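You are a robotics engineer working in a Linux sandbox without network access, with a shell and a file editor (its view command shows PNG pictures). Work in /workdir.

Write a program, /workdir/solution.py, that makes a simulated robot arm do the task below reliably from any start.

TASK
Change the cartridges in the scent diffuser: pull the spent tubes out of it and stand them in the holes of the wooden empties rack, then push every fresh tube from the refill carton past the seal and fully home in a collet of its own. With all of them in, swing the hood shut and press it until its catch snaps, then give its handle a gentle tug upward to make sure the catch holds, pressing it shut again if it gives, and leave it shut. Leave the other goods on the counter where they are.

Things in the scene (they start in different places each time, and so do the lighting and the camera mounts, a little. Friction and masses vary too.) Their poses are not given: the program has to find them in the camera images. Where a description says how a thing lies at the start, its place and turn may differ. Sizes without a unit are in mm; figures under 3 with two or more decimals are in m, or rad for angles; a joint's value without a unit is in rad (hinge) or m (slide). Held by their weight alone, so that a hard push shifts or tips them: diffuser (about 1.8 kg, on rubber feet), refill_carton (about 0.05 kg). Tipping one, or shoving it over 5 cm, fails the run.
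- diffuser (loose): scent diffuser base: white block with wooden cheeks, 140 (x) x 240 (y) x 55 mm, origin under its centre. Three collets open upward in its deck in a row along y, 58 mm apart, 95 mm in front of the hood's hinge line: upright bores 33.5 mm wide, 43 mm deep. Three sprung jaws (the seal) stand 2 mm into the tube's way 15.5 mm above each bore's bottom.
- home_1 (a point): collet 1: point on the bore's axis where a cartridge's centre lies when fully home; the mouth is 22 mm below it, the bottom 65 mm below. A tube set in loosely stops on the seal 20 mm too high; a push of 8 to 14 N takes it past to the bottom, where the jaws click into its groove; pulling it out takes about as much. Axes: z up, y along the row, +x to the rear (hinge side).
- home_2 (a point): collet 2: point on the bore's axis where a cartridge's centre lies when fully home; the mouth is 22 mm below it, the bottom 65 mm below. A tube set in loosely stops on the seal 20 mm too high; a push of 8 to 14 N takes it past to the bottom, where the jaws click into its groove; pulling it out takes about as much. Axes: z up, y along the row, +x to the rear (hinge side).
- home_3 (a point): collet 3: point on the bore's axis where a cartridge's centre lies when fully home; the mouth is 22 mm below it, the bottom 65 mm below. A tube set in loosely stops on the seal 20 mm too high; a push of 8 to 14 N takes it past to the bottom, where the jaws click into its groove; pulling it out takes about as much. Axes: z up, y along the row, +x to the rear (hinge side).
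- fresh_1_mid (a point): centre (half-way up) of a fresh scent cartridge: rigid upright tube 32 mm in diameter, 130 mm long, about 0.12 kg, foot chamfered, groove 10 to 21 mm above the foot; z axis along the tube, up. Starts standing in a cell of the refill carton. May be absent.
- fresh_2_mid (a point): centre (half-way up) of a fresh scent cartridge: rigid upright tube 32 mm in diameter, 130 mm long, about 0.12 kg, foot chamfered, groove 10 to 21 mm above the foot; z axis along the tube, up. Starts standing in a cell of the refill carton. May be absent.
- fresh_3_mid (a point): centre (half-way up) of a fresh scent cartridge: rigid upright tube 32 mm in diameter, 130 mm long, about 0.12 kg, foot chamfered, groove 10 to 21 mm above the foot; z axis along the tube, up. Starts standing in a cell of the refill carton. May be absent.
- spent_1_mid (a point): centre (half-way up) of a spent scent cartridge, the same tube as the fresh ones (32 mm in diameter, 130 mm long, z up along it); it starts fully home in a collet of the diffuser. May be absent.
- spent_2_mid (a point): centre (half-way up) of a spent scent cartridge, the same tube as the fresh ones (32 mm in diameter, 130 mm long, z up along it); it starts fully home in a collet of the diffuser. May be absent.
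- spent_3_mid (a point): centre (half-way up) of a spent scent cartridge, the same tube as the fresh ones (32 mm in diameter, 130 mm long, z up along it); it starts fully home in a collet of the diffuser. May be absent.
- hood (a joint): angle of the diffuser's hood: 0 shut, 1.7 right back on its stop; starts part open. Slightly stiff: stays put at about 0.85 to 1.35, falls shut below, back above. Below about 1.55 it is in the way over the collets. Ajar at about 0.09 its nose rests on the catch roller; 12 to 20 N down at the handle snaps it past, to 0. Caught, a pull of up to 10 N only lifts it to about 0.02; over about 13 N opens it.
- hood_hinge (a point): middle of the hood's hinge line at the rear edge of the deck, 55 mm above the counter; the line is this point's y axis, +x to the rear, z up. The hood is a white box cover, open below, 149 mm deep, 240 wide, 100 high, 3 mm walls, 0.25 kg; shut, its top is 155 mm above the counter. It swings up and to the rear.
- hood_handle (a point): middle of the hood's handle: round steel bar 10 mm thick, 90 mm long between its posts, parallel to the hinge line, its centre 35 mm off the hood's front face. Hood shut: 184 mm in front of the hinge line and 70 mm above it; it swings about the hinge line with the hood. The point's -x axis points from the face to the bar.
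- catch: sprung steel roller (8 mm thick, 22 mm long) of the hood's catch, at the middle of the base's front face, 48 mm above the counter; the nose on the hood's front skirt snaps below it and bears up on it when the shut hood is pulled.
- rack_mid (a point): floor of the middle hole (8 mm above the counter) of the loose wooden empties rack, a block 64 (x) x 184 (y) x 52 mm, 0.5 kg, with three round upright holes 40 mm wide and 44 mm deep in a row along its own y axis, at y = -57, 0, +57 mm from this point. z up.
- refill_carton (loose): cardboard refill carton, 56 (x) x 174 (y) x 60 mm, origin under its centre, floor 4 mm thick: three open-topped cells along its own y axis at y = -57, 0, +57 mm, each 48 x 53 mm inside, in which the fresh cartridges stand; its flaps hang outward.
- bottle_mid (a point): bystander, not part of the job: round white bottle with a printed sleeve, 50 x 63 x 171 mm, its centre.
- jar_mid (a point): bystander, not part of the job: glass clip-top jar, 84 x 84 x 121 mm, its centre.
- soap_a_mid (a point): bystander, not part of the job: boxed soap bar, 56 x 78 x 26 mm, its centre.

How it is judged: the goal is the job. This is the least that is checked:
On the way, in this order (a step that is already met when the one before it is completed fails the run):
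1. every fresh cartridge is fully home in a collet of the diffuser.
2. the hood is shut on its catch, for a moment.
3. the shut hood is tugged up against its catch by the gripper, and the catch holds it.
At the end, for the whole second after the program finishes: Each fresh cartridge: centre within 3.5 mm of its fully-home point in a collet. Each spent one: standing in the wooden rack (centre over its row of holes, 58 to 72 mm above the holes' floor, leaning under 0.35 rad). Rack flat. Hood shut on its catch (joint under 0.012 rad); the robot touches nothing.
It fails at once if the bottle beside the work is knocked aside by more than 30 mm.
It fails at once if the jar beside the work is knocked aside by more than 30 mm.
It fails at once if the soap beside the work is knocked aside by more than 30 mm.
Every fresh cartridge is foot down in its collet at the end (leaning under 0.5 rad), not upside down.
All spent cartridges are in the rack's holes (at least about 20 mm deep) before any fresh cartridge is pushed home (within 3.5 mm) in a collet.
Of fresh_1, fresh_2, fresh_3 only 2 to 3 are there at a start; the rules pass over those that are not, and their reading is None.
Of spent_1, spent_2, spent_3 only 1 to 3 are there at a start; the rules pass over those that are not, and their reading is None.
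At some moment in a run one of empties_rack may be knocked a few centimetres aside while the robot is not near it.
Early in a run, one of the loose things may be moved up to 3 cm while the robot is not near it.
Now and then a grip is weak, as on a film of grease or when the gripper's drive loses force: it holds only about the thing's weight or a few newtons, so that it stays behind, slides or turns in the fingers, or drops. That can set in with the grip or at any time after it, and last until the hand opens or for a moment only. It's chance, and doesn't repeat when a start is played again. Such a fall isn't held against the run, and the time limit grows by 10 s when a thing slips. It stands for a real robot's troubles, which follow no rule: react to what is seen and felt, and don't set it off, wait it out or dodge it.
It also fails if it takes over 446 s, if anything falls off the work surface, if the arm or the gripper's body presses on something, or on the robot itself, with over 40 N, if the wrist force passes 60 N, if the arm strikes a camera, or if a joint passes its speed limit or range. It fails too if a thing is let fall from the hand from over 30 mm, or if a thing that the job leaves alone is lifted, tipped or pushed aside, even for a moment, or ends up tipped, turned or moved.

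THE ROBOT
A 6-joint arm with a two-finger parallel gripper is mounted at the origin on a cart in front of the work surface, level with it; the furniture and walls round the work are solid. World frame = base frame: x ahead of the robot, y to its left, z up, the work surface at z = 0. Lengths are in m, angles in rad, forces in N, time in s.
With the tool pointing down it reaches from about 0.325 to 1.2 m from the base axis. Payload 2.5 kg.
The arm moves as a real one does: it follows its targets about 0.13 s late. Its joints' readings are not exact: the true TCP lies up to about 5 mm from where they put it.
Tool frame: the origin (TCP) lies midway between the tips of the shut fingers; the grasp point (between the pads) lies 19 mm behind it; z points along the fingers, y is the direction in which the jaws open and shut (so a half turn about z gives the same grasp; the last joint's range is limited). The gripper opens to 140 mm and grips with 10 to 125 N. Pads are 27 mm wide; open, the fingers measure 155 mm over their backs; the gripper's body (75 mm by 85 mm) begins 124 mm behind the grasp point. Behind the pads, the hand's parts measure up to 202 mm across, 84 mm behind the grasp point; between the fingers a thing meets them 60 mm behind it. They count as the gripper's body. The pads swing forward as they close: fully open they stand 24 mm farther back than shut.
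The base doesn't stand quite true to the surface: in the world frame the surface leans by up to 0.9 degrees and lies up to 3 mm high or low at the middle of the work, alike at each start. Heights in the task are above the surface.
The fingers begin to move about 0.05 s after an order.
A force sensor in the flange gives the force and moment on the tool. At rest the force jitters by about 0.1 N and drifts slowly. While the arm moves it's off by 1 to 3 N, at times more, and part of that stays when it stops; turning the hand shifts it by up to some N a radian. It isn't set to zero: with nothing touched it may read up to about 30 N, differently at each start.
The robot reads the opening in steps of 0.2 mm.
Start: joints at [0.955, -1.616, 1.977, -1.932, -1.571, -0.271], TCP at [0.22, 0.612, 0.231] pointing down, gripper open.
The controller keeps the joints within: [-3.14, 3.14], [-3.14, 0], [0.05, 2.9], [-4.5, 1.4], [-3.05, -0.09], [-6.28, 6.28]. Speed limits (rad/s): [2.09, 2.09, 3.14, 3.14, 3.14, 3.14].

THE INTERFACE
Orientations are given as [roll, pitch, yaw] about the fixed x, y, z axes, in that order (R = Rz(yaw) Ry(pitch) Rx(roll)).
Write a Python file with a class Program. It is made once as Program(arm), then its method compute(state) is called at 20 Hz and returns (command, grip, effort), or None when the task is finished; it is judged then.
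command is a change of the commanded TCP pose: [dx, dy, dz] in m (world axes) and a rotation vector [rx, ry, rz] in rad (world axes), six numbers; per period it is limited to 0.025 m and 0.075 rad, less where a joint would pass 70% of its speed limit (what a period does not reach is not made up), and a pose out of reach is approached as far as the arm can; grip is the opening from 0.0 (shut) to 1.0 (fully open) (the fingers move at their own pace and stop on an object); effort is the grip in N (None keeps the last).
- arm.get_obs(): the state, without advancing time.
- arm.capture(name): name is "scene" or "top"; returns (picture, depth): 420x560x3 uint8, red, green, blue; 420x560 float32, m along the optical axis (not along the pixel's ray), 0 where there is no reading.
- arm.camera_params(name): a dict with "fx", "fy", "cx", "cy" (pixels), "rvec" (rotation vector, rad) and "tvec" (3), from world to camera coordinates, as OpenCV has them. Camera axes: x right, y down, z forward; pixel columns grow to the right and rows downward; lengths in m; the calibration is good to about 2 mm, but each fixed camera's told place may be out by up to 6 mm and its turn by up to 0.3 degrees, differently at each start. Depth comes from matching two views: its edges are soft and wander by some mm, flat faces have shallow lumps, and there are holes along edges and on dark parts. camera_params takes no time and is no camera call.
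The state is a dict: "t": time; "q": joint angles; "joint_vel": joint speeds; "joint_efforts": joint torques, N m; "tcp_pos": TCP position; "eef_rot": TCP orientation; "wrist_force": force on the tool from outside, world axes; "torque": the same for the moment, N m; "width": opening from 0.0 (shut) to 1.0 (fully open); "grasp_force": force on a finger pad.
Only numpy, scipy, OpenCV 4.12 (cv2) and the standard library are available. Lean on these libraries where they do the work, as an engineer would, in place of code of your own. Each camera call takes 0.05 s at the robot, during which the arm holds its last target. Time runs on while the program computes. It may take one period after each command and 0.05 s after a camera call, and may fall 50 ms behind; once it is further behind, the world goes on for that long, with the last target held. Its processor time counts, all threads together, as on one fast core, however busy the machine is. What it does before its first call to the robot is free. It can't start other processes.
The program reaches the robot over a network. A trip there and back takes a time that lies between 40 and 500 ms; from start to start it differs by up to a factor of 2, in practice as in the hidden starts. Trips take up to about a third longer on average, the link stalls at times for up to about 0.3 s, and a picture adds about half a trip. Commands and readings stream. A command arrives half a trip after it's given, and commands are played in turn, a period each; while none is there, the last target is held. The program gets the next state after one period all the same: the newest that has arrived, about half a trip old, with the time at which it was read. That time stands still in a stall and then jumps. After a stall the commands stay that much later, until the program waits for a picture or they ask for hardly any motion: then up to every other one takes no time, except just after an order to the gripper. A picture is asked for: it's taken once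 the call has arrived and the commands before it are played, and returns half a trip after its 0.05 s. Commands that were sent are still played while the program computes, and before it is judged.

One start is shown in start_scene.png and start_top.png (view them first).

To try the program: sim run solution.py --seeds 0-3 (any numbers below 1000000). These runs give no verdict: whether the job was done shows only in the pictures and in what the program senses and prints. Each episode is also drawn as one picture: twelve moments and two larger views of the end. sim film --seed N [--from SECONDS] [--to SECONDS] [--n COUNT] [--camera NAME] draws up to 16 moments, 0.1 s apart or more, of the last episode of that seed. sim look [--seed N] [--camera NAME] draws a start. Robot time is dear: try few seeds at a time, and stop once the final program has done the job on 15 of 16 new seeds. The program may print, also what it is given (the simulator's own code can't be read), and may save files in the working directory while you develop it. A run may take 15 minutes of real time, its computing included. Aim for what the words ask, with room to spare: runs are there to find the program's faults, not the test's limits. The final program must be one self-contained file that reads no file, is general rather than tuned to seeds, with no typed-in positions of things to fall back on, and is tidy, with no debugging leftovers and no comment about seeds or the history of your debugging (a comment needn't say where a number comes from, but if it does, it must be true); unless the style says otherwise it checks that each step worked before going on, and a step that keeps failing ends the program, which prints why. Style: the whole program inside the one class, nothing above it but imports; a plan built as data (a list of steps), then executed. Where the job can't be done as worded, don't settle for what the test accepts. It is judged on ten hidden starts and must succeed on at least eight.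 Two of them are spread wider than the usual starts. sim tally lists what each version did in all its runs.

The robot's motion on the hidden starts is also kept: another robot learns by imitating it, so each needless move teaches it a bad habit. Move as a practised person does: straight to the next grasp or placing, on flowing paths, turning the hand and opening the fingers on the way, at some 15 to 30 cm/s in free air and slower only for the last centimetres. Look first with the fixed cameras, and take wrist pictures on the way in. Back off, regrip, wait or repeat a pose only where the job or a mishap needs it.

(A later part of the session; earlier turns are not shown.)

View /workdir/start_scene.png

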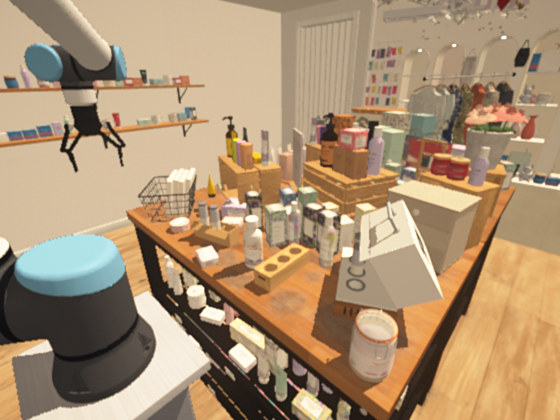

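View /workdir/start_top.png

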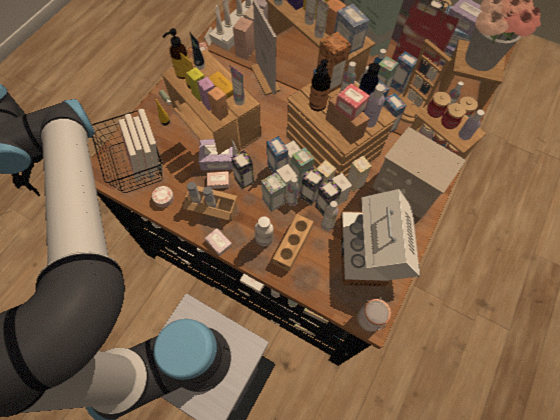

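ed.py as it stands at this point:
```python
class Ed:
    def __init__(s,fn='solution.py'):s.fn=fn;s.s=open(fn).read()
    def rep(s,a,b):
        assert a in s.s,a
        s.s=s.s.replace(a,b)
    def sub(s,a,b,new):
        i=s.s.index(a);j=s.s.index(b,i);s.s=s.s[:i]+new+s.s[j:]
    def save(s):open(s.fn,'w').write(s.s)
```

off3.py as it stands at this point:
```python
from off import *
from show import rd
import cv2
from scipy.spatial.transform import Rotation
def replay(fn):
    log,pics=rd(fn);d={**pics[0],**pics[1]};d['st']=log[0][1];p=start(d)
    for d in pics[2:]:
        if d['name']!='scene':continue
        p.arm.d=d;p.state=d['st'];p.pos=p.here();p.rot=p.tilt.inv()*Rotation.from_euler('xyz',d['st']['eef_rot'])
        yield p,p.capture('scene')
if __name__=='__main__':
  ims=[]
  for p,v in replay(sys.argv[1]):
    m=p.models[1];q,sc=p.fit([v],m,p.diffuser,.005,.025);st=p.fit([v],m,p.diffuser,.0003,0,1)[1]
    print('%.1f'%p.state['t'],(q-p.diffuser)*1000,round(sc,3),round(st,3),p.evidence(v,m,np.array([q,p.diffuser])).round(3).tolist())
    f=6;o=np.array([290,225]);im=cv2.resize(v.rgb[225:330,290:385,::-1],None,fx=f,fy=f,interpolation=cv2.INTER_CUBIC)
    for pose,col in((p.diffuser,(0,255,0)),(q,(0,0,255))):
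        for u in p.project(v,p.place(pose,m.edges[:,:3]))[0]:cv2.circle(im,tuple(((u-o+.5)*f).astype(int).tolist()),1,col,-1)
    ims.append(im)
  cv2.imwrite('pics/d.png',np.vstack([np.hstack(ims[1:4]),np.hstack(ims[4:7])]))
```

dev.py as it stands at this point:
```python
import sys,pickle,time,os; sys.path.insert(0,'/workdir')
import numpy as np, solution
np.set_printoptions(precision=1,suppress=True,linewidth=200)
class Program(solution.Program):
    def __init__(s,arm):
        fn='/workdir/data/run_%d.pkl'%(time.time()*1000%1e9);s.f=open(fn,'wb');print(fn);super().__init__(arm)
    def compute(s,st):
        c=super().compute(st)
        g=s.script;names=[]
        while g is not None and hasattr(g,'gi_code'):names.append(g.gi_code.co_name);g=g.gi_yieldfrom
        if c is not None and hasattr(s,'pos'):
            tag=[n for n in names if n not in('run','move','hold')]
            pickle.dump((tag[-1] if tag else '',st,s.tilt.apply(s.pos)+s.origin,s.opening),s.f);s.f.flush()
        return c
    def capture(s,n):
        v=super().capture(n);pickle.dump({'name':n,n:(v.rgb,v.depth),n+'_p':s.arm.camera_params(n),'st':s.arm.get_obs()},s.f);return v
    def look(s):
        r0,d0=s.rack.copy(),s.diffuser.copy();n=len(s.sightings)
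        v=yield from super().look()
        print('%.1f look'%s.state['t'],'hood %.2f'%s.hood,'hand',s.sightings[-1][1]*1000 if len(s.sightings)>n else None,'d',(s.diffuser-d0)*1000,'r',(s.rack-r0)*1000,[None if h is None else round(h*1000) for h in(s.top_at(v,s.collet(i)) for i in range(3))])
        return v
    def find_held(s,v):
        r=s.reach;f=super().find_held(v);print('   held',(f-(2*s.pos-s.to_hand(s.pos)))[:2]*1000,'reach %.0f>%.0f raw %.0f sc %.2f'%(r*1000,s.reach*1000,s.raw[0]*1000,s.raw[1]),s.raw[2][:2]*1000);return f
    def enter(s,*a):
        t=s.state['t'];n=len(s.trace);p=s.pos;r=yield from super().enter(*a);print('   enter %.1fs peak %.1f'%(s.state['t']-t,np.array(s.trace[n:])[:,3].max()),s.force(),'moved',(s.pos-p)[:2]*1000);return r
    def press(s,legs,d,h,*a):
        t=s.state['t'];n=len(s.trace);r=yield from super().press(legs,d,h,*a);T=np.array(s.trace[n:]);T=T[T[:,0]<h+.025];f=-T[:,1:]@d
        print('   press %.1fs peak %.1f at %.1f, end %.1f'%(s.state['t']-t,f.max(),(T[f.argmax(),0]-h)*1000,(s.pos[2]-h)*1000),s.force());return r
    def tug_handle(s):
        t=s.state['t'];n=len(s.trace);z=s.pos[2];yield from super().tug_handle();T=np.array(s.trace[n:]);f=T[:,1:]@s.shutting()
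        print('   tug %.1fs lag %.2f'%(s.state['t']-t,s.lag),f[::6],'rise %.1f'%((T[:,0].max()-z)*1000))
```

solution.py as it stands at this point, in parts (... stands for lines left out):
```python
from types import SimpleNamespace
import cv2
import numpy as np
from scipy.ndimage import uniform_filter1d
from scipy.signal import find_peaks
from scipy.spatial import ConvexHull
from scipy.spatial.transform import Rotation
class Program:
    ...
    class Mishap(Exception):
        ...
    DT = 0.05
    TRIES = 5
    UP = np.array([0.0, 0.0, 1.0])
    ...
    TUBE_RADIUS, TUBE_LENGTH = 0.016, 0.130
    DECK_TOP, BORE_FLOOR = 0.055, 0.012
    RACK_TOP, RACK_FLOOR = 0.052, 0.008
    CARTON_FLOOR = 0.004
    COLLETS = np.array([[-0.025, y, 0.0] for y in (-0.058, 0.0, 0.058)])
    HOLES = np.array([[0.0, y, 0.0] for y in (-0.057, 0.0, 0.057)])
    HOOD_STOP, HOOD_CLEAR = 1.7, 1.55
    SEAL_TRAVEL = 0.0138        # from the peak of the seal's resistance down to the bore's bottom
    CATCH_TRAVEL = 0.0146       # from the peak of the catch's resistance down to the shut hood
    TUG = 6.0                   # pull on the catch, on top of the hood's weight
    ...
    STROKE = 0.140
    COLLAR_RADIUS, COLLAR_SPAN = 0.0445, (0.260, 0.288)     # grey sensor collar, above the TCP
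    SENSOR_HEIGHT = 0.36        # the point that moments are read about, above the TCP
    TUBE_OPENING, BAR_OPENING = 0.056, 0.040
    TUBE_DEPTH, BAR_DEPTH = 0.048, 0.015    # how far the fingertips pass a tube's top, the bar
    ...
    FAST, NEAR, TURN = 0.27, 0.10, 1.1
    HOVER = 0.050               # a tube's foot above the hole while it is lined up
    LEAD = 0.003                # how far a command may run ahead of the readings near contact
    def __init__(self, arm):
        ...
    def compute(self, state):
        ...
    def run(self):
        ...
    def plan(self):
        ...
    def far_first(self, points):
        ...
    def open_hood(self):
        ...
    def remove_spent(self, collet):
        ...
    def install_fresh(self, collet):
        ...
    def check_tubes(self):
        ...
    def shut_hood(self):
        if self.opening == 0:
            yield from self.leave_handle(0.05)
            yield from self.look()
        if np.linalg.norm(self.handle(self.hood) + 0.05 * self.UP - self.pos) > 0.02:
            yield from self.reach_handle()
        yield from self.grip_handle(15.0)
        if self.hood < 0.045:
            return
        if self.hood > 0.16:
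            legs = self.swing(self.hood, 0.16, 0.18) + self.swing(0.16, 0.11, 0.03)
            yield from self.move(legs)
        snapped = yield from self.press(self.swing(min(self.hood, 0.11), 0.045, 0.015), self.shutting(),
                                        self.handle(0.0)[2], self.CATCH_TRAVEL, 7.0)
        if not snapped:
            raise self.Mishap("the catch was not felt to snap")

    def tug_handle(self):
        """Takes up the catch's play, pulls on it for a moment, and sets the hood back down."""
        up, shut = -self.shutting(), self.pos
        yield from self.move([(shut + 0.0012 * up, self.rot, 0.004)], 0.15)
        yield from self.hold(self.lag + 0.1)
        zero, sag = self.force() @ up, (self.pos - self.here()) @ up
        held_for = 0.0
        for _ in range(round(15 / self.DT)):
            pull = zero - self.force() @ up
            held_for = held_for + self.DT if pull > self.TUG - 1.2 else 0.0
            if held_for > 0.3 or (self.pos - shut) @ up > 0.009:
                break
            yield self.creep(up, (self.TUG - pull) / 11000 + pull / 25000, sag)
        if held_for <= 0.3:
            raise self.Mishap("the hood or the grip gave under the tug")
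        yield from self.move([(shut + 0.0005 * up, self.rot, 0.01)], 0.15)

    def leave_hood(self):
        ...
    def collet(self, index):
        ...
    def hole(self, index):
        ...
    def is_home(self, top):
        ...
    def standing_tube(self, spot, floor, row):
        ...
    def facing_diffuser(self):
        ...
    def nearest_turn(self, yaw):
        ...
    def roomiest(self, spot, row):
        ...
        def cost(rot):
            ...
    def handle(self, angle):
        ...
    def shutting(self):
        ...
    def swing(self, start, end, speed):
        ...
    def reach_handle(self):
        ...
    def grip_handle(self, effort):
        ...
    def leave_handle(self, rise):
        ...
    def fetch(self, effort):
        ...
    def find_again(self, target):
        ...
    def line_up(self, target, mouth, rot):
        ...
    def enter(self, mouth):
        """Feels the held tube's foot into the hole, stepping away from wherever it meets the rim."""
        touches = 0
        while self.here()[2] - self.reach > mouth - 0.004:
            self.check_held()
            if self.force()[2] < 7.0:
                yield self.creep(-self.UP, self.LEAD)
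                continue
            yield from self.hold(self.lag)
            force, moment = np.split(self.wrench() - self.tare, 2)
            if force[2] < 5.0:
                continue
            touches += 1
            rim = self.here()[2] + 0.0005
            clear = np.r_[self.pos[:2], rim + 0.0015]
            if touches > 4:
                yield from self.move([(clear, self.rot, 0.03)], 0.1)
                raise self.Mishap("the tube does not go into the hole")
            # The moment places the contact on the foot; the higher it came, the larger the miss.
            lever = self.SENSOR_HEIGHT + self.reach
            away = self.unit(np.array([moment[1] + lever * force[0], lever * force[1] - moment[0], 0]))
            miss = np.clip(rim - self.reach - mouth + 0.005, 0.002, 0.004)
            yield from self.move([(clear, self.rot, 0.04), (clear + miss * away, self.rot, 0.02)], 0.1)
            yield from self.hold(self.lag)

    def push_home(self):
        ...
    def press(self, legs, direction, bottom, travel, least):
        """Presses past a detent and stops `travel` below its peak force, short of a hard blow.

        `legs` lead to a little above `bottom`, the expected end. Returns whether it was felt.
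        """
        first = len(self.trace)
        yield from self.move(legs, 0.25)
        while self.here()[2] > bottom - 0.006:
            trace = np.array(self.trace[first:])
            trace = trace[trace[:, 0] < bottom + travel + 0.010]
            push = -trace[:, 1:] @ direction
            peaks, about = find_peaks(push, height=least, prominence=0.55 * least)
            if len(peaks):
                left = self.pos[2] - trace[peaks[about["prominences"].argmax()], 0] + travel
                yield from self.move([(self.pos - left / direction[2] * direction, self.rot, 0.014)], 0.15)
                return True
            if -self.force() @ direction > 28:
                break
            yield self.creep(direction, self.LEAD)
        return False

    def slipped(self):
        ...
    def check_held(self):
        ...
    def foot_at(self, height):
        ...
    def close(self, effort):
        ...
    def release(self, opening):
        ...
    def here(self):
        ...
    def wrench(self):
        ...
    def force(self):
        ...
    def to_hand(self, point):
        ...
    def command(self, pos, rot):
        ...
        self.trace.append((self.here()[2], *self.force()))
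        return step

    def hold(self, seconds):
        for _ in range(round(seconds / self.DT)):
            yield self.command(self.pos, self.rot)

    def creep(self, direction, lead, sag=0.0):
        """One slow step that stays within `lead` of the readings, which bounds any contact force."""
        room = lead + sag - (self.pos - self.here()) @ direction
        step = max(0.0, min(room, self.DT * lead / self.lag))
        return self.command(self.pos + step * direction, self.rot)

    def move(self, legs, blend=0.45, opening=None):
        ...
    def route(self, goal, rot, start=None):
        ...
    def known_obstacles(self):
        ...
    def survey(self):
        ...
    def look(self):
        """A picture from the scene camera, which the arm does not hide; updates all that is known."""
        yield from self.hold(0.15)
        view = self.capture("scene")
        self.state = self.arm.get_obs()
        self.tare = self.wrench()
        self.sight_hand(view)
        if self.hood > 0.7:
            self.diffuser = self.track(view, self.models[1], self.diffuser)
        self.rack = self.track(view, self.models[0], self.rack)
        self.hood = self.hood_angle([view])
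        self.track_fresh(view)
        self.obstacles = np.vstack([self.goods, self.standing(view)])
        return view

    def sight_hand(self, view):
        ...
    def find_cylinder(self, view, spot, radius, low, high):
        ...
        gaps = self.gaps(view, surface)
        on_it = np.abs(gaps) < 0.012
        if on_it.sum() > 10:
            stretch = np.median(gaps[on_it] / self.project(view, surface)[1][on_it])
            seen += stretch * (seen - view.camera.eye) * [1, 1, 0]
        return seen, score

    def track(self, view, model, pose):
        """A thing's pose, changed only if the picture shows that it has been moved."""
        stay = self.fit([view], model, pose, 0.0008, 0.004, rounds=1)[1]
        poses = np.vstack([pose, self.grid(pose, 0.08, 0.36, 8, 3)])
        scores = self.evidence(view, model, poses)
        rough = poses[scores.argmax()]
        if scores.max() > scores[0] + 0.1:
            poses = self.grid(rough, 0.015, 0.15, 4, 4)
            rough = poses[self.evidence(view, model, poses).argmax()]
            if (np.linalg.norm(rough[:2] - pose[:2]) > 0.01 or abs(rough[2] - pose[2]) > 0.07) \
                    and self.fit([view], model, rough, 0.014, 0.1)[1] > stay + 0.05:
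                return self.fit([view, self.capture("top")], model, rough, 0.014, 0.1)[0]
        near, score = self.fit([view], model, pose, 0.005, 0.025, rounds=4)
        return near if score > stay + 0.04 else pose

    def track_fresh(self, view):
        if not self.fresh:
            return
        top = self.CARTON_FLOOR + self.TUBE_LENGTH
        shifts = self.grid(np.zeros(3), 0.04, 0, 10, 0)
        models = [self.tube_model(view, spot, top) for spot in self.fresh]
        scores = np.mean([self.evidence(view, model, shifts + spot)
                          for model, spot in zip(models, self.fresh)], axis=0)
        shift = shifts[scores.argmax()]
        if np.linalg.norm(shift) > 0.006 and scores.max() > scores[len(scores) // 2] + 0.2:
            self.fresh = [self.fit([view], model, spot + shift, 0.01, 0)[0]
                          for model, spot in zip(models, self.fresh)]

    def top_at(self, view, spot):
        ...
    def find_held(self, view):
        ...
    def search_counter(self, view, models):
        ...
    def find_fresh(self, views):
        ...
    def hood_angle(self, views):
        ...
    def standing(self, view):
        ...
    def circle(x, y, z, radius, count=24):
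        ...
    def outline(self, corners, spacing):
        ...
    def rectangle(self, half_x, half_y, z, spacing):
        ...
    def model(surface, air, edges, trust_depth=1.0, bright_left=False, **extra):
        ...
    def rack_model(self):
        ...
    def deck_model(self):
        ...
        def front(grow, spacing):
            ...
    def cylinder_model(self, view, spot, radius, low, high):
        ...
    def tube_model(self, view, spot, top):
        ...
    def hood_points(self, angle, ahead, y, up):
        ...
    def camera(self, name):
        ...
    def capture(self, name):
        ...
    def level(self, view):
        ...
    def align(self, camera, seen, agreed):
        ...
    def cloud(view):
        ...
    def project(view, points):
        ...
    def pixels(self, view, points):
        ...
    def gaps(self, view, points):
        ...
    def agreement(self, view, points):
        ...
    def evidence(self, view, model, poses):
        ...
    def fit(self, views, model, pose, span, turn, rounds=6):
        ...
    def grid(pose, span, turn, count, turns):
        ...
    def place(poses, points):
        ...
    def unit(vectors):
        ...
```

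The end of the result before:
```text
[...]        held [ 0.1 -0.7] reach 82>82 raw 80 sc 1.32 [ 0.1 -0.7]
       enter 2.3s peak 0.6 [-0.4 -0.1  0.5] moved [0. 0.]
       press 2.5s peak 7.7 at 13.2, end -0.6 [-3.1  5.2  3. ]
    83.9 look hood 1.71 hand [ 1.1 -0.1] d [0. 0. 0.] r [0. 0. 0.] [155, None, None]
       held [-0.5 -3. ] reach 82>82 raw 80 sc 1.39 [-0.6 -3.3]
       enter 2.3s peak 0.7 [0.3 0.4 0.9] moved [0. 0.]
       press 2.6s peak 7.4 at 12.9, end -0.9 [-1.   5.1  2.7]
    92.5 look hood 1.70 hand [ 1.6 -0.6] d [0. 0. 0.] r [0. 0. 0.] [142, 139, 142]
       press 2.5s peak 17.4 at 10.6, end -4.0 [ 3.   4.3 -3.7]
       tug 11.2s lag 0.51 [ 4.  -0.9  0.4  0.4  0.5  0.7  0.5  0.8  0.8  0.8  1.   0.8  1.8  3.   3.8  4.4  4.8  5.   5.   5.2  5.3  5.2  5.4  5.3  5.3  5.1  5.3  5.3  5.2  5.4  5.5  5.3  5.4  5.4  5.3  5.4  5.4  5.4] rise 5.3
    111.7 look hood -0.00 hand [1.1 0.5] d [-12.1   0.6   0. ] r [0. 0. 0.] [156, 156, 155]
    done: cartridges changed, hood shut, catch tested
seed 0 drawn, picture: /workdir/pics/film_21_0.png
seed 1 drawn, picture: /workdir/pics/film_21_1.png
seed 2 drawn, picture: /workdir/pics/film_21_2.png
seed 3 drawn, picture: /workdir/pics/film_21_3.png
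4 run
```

```bash
cd /workdir; python3 - <<'E'
from ed import Ed
e=Ed()
e.rep("TUG = 6.0 ","TUG = 7.0 ")
e.sub("        zero, sag = self.force()","        yield from self.move([(shut + 0.0005",'''        zero, held_for, read_at = self.force() @ up, 0.0, None
        for _ in range(round(12 / self.DT)):
            pull = zero - self.force() @ up
            held_for = held_for + self.DT if pull > 0.8 * self.TUG else 0.0
            if held_for > 0.4 or (self.pos - shut) @ up > 0.009:
                break
            speed = (self.TUG - pull) / (7000 * self.lag) if self.state["t"] != read_at else 0.0
            read_at = self.state["t"]
            yield self.command(self.pos + speed * self.DT * up, self.rot)
        if held_for <= 0.4:
            raise self.Mishap("the hood or the grip gave under the tug")
''')
e.rep("def creep(self, direction, lead, sag=0.0):","def creep(self, direction):")
e.rep("""within `lead` of the readings, which bounds any contact force.\"\"\"
        room = lead + sag - (self.pos - self.here()) @ direction
        step = max(0.0, min(room, self.DT * lead / self.lag))""","""close to the late readings, which bounds any contact force.\"\"\"
        room = self.LEAD - (self.pos - self.here()) @ direction
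        step = np.clip(room, 0.0, self.DT * self.LEAD / self.lag)""")
e.rep(", self.LEAD)\n",")\n")
e.sub("        if self.hood < 0.045:\n            return","        if not snapped:",'''        start, self.hood = self.hood, 0.0
        if start < 0.045:
            return
        if start > 0.16:
            yield from self.move(self.swing(start, 0.16, 0.18) + self.swing(0.16, 0.11, 0.04))
        snapped = yield from self.press(self.swing(min(start, 0.11), 0.045, 0.015), self.shutting(),
                                        self.handle(0.0)[2], self.CATCH_TRAVEL, 7.0)
''')
e.sub("    def track(self","    def track_fresh",'''    def track(self, view, model, pose):
        """A thing's pose, changed only if the picture shows that it has been moved."""
        stay = self.fit([view], model, pose, 0.0008, 0.004, rounds=1)[1]
        fits = [self.fit([view], model, pose, 0.015, 0.09, rounds=4)]
        poses = np.vstack([pose, self.grid(pose, 0.08, 0.36, 8, 3)])
        scores = self.evidence(view, model, poses)
        if scores.max() > scores[0] + 0.05:
            poses = self.grid(poses[scores.argmax()], 0.015, 0.15, 4, 4)
            rough = poses[self.evidence(view, model, poses).argmax()]
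            fits.append(self.fit([view], model, rough, 0.015, 0.09, rounds=4))
        found, score = max(fits, key=lambda fit: fit[1])
        if score < stay + 0.035:
            return pose
        if np.linalg.norm(found[:2] - pose[:2]) > 0.008:
            return self.fit([view, self.capture("top")], model, found, 0.008, 0.06)[0]
        return found

''')
e.rep("        self.rack = self.track(","        if self.spent or not self.racked:\n            self.rack = self.track(")
e.save()
e=Ed('dev.py')
e.rep("fn='/workdir/data/run_%d.pkl'%(time.time()*1000%1e9)","fn='/workdir/data/run_%d.pkl'%(abs(arm.camera_params('top')['tvec'][0])*1e9%1e4)")
e.save()
E
rm data/run_218743827.pkl; sim run dev.py --seeds 0,2,3,4
```

```text
seed 0: ran (91.45 s, 1.92 s of it while the program computed)
  peaks (forces smoothed over 0.04 s; joint_speed as a share of its limit): {'wrist_N': 19.94, 'joint_speed': 0.33}
  printed:
    /workdir/data/run_3137.pkl
    7.5 look hood 1.26 hand [-1.1  3.5] d [0. 0. 0.] r [0. 0. 0.] [143, None, 143]
    11.4 look hood 1.70 hand [-0.9  3.8] d [0. 0. 0.] r [0. 0. 0.] [142, None, 142]
    17.4 look hood 1.69 hand [-2.1  0.4] d [0. 0. 0.] r [0. 0. 0.] [None, None, 142]
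       held [-2.   0.4] reach 82>82 raw 78 sc 1.24 [-2.   0.5]
       enter 2.6s peak 0.9 [0.3 0.3 0.5] moved [0. 0.]
    28.4 look hood 1.69 hand [-2.2  1.5] d [0. 0. 0.] r [0. 0. 0.] [None, None, None]
       held [-4.2  2.1] reach 82>82 raw 84 sc 1.13 [-3.7  3. ]
       enter 2.6s peak 0.7 [ 0.2 -0.1  0.4] moved [0. 0.]
    40.0 look hood 1.68 hand [-1.7  2.3] d [0. 0. 0.] r [0. 0. 0.] [None, None, 154]
       held [2.5 2.4] reach 82>82 raw 86 sc 1.26 [3.4 2.9]
       enter 2.9s peak 7.4 [-1.7 -0.1  1. ] moved [0. 0.]
       press 2.4s peak 7.6 at 15.3, end 1.5 [-2.8  0.6  2.4]
    54.6 look hood 1.68 hand [-2.1  2.9] d [0. 0. 0.] r [0. 0. 0.] [None, 148, None]
       held [-2.1  1.9] reach 82>82 raw 82 sc 1.22 [-2.3  2. ]
       enter 2.6s peak 0.7 [-0.  -0.7  0. ] moved [0. 0.]
       press 2.1s peak 6.7 at 16.0, end 2.2 [-0.1 -0.6  1.3]
    68.9 look hood 1.69 hand [-0.5  0.1] d [0. 0. 0.] r [0. 0. 0.] [147, None, None]
       held [-1.1  1.4] reach 82>82 raw 80 sc 1.30 [-1.2  1.5]
       enter 2.6s peak 1.5 [ 0.3 -0.3  0.1] moved [0. 0.]
       press 2.2s peak 7.4 at 15.5, end 1.7 [-1.1  0.8  2.3]
    77.4 look hood 1.69 hand [-1.6  3.1] d [0. 0. 0.] r [0. 0. 0.] [143, 143, 142]
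       press 2.4s peak 17.1 at 13.5, end -1.1 [-2.  -5.  -2.9]
       tug 4.6s lag 0.60 [ 1.1  0.1 -0.5  0.5  0.7  0.6  0.5  0.6  0.9  0.8  1.8  4.2  5.4  7.5  8.3  8.6] rise 6.8
    89.9 look hood 0.01 hand [-2.5  3.8] d [0. 0. 0.] r [0. 0. 0.] [155, 157, 155]
    done: cartridges changed, hood shut, catch tested
seed 2: ran (90.56 s, 1.82 s of it while the program computed)
  peaks (forces smoothed over 0.04 s; joint_speed as a share of its limit): {'wrist_N': 17.53, 'joint_speed': 0.5}
  printed:
    /workdir/data/run_6830.pkl
    7.4 look hood 1.20 hand [0.4 0.5] d [0. 0. 0.] r [0. 0. 0.] [143, None, 139]
    11.4 look hood 1.69 hand [-0.7 -0.5] d [0. 0. 0.] r [0. 0. 0.] [142, None, 141]
    18.5 look hood 1.68 hand [-2.8  3.6] d [0. 0. 0.] r [0. 0. 0.] [None, None, 139]
       held [-7.7  3.9] reach 82>82 raw 83 sc 1.19 [-6.   7.7]
       enter 2.6s peak 0.7 [ 0.6 -0.5  0.4] moved [0. 0.]
    32.1 look hood 1.69 hand [-3.7  2. ] d [0. 0. 0.] r [0. 0. 0.] [None, None, None]
       held [-5.1  3.1] reach 82>82 raw 79 sc 1.34 [-3.6  6.1]
       enter 2.6s peak 1.1 [0.6 0.2 0.3] moved [0. 0.]
    43.5 look hood 1.69 hand [ 1.1 -1.5] d [0. 0. 0.] r [0. 0. 0.] [None, None, 148]
       held [-1.3  2.2] reach 82>82 raw 84 sc 1.44 [-1.1  2.5]
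       enter 3.3s peak 13.8 [-1.6  0.5  0.6] moved [0. 0.]
       press 2.0s peak 6.3 at 17.4, end 3.6 [-2.6  2.   1.4]
    56.2 look hood 1.70 hand [0.5 0. ] d [0. 0. 0.] r [0. 0. 0.] [None, None, None]
       held [-0.3  0.5] reach 82>82 raw 86 sc 1.29 [-0.2  0.6]
       enter 2.5s peak 1.2 [ 0.2 -1.1  0.9] moved [0. 0.]
       press 2.2s peak 6.3 at 15.7, end 1.9 [-1.5 -1.3  1.6]
    68.5 look hood 1.69 hand [ 0.8 -1.3] d [0. 0. 0.] r [0. 0. 0.] [152, None, None]
       held [1.9 0.7] reach 82>82 raw 85 sc 1.32 [2.3 0.9]
       enter 2.7s peak 1.5 [ 0. -0.  1.] moved [0. 0.]
       press 1.9s peak 6.7 at 17.8, end 4.0 [-0.8 -0.3  2. ]
    76.7 look hood 1.69 hand [-1.9 -9.4] d [0. 0. 0.] r [0. 0. 0.] [143, 144, 140]
       press 2.2s peak 15.5 at 14.1, end -0.5 [-0.4 -6.1 -6. ]
       tug 4.6s lag 0.59 [ 3.3 -0.7 -0.7  0.7  0.9  0.8  0.8  0.9  1.6  1.2  1.3  3.5  6.3  8.3  9.1  9. ] rise 6.1
    89.0 look hood -0.00 hand [-0.4  0.6] d [0. 0. 0.] r [0. 0. 0.] [156, 155, 155]
    done: cartridges changed, hood shut, catch tested
seed 3: ran (103.8 s, 2.12 s of it while the program computed)
  peaks (forces smoothed over 0.04 s; joint_speed as a share of its limit): {'wrist_N': 32.15, 'joint_speed': 0.35}
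  printed:
    /workdir/data/run_8377.pkl
    6.4 look hood 1.01 hand [ 1.4 -0. ] d [0. 0. 0.] r [0. 0. 0.] [145, 146, 158]
    10.5 look hood 1.72 hand [ 1.6 -0.3] d [0. 0. 0.] r [0. 0. 0.] [142, 139, 143]
    16.6 look hood 1.70 hand [0.2 3.1] d [0. 0. 0.] r [0. 0. 0.] [None, 140, 141]
       held [-0.6  1.4] reach 82>82 raw 87 sc 1.29 [-0.2  2.1]
       enter 2.2s peak 0.6 [0.4 0.2 0.2] moved [0. 0.]
    27.1 look hood 1.71 hand [-0.2  2.3] d [0. 0. 0.] r [0. 0. 0.] [None, None, 142]
       held [0.4 0.4] reach 82>82 raw 84 sc 1.45 [0.5 0.6]
       enter 2.2s peak 0.8 [0.1 0.1 0.4] moved [0. 0.]
    35.9 s, remove_spent: the tube slipped out of the fingers
    37.2 look hood 1.70 hand [1.8 0.1] d [0. 0. 0.] r [0. 0. 0.] [None, None, 142]
    42.2 look hood 1.70 hand [-0.1  2. ] d [0. 0. 0.] r [-15.8   1.5  -2.8] [None, None, None]
       held [0.1 0.2] reach 82>82 raw 84 sc 1.33 [0.2 0.3]
       enter 2.1s peak 0.6 [0.2 1.  0.2] moved [0. 0.]
    54.1 look hood 1.71 hand [ 2.3 -0. ] d [0. 0. 0.] r [0. 0. 0.] [None, None, 149]
       held [ 1.2 -2.4] reach 82>82 raw 86 sc 1.28 [ 1.4 -2.5]
       enter 2.1s peak 0.6 [-0.1 -0.2  0.2] moved [0. 0.]
       press 2.1s peak 6.1 at 14.7, end 0.9 [-1.4  0.8  1.5]
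    67.4 look hood 1.71 hand [1.2 0.8] d [0. 0. 0.] r [0. 0. 0.] [None, 140, None]
       held [ 0.3 -0.6] reach 82>82 raw 80 sc 1.36 [ 0.3 -0.7]
       enter 2.3s peak 0.3 [ 0.2  0.2 -0. ] moved [0. 0.]
       press 2.6s peak 8.0 at 13.1, end -0.7 [-2.9  4.5  2.3]
    82.0 look hood 1.71 hand [-1.3  3.5] d [0. 0. 0.] r [0. 0. 0.] [154, None, 174]
       held [-1.7 -1.2] reach 82>82 raw 79 sc 1.41 [-1.9 -1.4]
       enter 2.4s peak 0.7 [-0.4  0.5  0.3] moved [0. 0.]
       press 2.6s peak 7.3 at 12.7, end -1.1 [-1.3  3.2  2.2]
    90.6 look hood 1.71 hand [2.4 0.1] d [0. 0. 0.] r [0. 0. 0.] [142, 139, 141]
       press 2.3s peak 16.3 at 12.5, end -2.1 [ 2.2  2.8 -3.2]
       tug 4.0s lag 0.51 [ 3.2 -0.9 -0.1  0.8  0.8  0.8  1.2  1.3  1.5  2.5  5.5  8.1  8.5  8.7] rise 5.9
    102.3 look hood 0.02 hand [1. 1.] d [0. 0. 0.] r [0. 0. 0.] [157, 156, 156]
    done: cartridges changed, hood shut, catch tested
seed 4: ran (81.38 s, 1.88 s of it while the program computed)
  peaks (forces smoothed over 0.04 s; joint_speed as a share of its limit): {'wrist_N': 17.91, 'joint_speed': 0.32}
  printed:
    /workdir/data/run_4260.pkl
    6.5 look hood 1.18 hand [ 5.1 -0.2] d [0. 0. 0.] r [18.1 -8.9  8.2] [143, 141, 142]
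    10.8 look hood 1.72 hand [5.6 0.7] d [0. 0. 0.] r [0. 0. 0.] [142, 141, 142]
    16.6 look hood 1.71 hand [3.4 2.9] d [0. 0. 0.] r [0. 0. 0.] [None, 141, 142]
       held [0.8 1.5] reach 82>82 raw 88 sc 1.31 [1.2 2. ]
       enter 1.9s peak 0.5 [-0.4  0.1  0.2] moved [0. 0.]
    26.6 look hood 1.71 hand [3.6 2.8] d [0. 0. 0.] r [0. 0. 0.] [None, None, 142]
       held [ 2.  -0.3] reach 82>93 raw 93 sc 1.19 [3.1 0.8]
       enter 1.9s peak 0.8 [ 0.1  0.4 -0.1] moved [0. 0.]
    35.9 look hood 1.71 hand [2.8 3. ] d [0. 0. 0.] r [0. 0. 0.] [None, None, None]
       held [-0.5  0.1] reach 82>82 raw 86 sc 1.28 [-0.6  0. ]
       enter 2.1s peak 0.3 [-0.2 -0.  -0.7] moved [0. 0.]
    47.1 look hood 1.71 hand [4.2 1.2] d [0. 0. 0.] r [0. 0. 0.] [None, None, 137]
       held [0.6 0.7] reach 82>91 raw 91 sc 1.33 [0.9 0.9]
       enter 1.9s peak 0.6 [ 0.2 -0.1  0.3] moved [0. 0.]
       press 2.6s peak 6.2 at 10.8, end -3.0 [-1.4  0.2  1.4]
    61.2 look hood 1.71 hand [4.2 1. ] d [0. 0. 0.] r [0. 0. 0.] [None, 130, 143]
       held [ 1.  -0.6] reach 82>82 raw 81 sc 1.37 [ 1.4 -0.5]
       enter 2.0s peak 2.0 [-0.  -0.4  0.6] moved [0. 0.]
       press 2.1s peak 6.4 at 15.4, end 1.6 [-0.  -0.2  1.8]
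    68.7 look hood 1.71 hand [6.  0.6] d [0. 0. 0.] r [0. 0. 0.] [None, 141, 142]
       press 2.3s peak 15.0 at 13.6, end -1.0 [  3.2  -3.7 -10.1]
       tug 3.7s lag 0.46 [ 7.5 -0.6  0.5  0.5  0.8  0.7  0.6  0.8  2.3  5.7  7.9  8.6  6.5] rise 4.1
    79.9 look hood -0.00 hand [4.4 1.4] d [0. 0. 0.] r [0. 0. 0.] [154, 156, 153]
    done: cartridges changed, hood shut, catch tested
seed 0 drawn, picture: /workdir/pics/film_25_0.png
seed 2 drawn, picture: /workdir/pics/film_25_2.png
seed 3 drawn, picture: /workdir/pics/film_25_3.png
seed 4 drawn, picture: /workdir/pics/film_25_4.png
4 run
```

```bash
cd /workdir; cat > off4.py <<'E'
from off3 import *
from scipy.optimize import least_squares
ims=[]
for fn in sys.argv[1:]:
  print(fn)
  for p,v in replay(fn):
    low,high=p.pos[2]+np.array(p.COLLAR_SPAN);seen,sc=p.find_cylinder(v,p.pos,.0445,low,high)
    Q=p.cloud(v)-p.pos;q=Q[(Q[:,2]>.258)&(Q[:,2]<.29)&(np.hypot(Q[:,0],Q[:,1])<.062),:2]
    r=least_squares(lambda x:np.linalg.norm(q-x,axis=1)-.0445,[0,0],loss='cauchy',f_scale=.002).x if len(q) else 0*seen
    uv=p.project(v,p.pos+[0,0,.275])[0]
    print(' %.0f'%p.state['t'],p.pos*1000,(p.pos-seen)[:2]*1000,'%.2f'%sc,-r*1000,len(q),uv)
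E
python3 off4.py data/run_3137.pkl data/run_6830.pkl data/run_8377.pkl data/run_4260.pkl
```

View /workdir/pics/film_25_3.png

```text
data/run_3137.pkl
 7 [ 584.1 -406.7  286.7] [-1.1  3.6] 1.24 [-1.4  3.7] 1522 [482.9  44.9]
 11 [ 606.7 -473.4  263.7] [-0.9  3.8] 0.86 [-1.6  4.7] 1390 [532.6  59.2]
 17 [513.1 -14.5 183.9] [-1.9  0.4] 1.09 [-3.9  2.6] 455 [283.8 101.8]
 28 [459.1   3.6 184.5] [-2.3  1.4] 0.91 [-3.9  2.1] 466 [263.3 103.1]
 40 [ 604.7 -286.7  186.9] [-1.7  2.3] 1.15 [-1.8  2.3] 695 [404.7 103.9]
 55 [ 549.4 -306.   186.9] [-2.3  3. ] 1.16 [-2.2  3. ] 812 [401.6 107.3]
 69 [ 494.1 -324.2  186.9] [-0.8  0.3] 1.18 [-1.   1.4] 979 [397.5 111.3]
 77 [ 609.6 -481.8  264.4] [-1.4  2.7] 0.77 [-1.3  3.7] 1242 [540.1  58.5]
 90 [ 520.9 -222.2  189.4] [-2.6  3.8] 1.15 [-2.7  3.8] 711 [356.2 104.6]
data/run_6830.pkl
 7 [ 578.4 -419.1  286.9] [0.4 0.5] 1.23 [0.4 0.4] 1538 [488.9  56.1]
 11 [ 593.  -501.4  263.7] [-0.7 -0.5] 0.77 [0.3 0.4] 1120 [550.9  73.2]
 18 [418.8 309.4 183.9] [-3.1  3.1] 1.16 [-3.2  3.6] 304 [189.8  95.8]
 32 [456.  272.4 183.9] [-4.   1.7] 1.28 [-2.3  1.1] 291 [206.5  96. ]
 43 [ 619.7 -316.7  186.8] [ 1.  -1.4] 1.29 [ 0.9 -1. ] 759 [420.1 111.3]
 56 [ 563.2 -327.7  186.9] [0.5 0.2] 1.34 [0.1 0.2] 867 [413.6 114.8]
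 68 [ 505.8 -336.9  186.9] [ 0.6 -1.2] 1.28 [-0.1 -0.2] 995 [404.9 118.8]
 77 [ 593.8 -510.9  264.4] [-1.9 -9.4] 0.68 [0.4 0.2] 915 [559.7  72.9]
 89 [ 548.1 -240.   190. ] [-0.4  0.6] 1.27 [-0.9  1. ] 680 [369.6 109. ]
data/run_8377.pkl
 6 [ 502.3 -285.7  283.4] [ 1.3 -0.3] 1.34 [1.4 0.1] 1164 [400.4  67. ]
 11 [ 578.9 -378.3  263.7] [ 1.6 -0.3] 1.23 [1.4 0.4] 1301 [471.7  81.4]
 17 [473.6 102.7 183.9] [0.1 3.1] 1.37 [1.8 1.7] 374 [253.4 105.9]
 27 [440.6  58.5 183.9] [-0.3  2.2] 1.37 [0.7 1.9] 437 [253.5 108.4]
 37 [ 474.1 -125.3  244.2] [1.8 0.1] 1.27 [0.9 1.8] 728 [317.8  86.8]
 42 [408.7  10.4 183.8] [-0.5  2.1] 1.24 [0.4 1.7] 493 [254.9 111.5]
 54 [ 511.8 -203.6  186.9] [ 2.1 -0.1] 1.25 [1.7 0.3] 694 [355.4 118.2]
 67 [ 467.2 -240.3  186.9] [1.3 0.7] 1.23 [1.2 0.6] 815 [357.9 122.7]
 82 [ 421.8 -276.5  186.9] [0.5 0.9] 1.21 [0.7 0.9] 1015 [360.5 128.1]
 91 [ 586.7 -387.8  262.5] [2.  0.2] 1.30 [2.1 0.4] 1329 [479.3  82.4]
 102 [ 410.  -170.   188.3] [1. 1.] 1.09 [1.2 1.2] 792 [310.7 119.6]
data/run_4260.pkl
 6 [ 559.  -303.5  286.4] [ 5.  -0.1] 1.31 [5.3 0. ] 1201 [419.5  53.6]
 11 [ 640.8 -361.1  263.7] [5.7 0.8] 1.29 [5.8 1.1] 1127 [466.3  68. ]
 17 [473.1  58.2 183.9] [3.2 3.1] 1.11 [3.2 3.5] 434 [253.2  99.1]
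 27 [466.5   4.2 183.9] [3.5 2.9] 1.15 [2.5 3.2] 509 [265.2 101.6]
 36 [461.7 -52.7 183.9] [2.8 3. ] 1.18 [2.9 2.9] 572 [280.1 104.4]
 47 [ 532.7 -207.3  186.9] [4.2 1.2] 1.20 [4.4 1.3] 693 [355.8 107.9]
 61 [ 497.9 -253.8  187. ] [4.1 1.1] 1.32 [4.  1.5] 867 [366.9 112.7]
 69 [ 651.  -367.6  262.5] [6.1 0.6] 1.35 [6.2 0.9] 1129 [471.7  68.7]
 80 [ 426.1 -199.9  189.5] [4.6 1.3] 1.23 [4.5 1.4] 907 [321.2 112.1]
```

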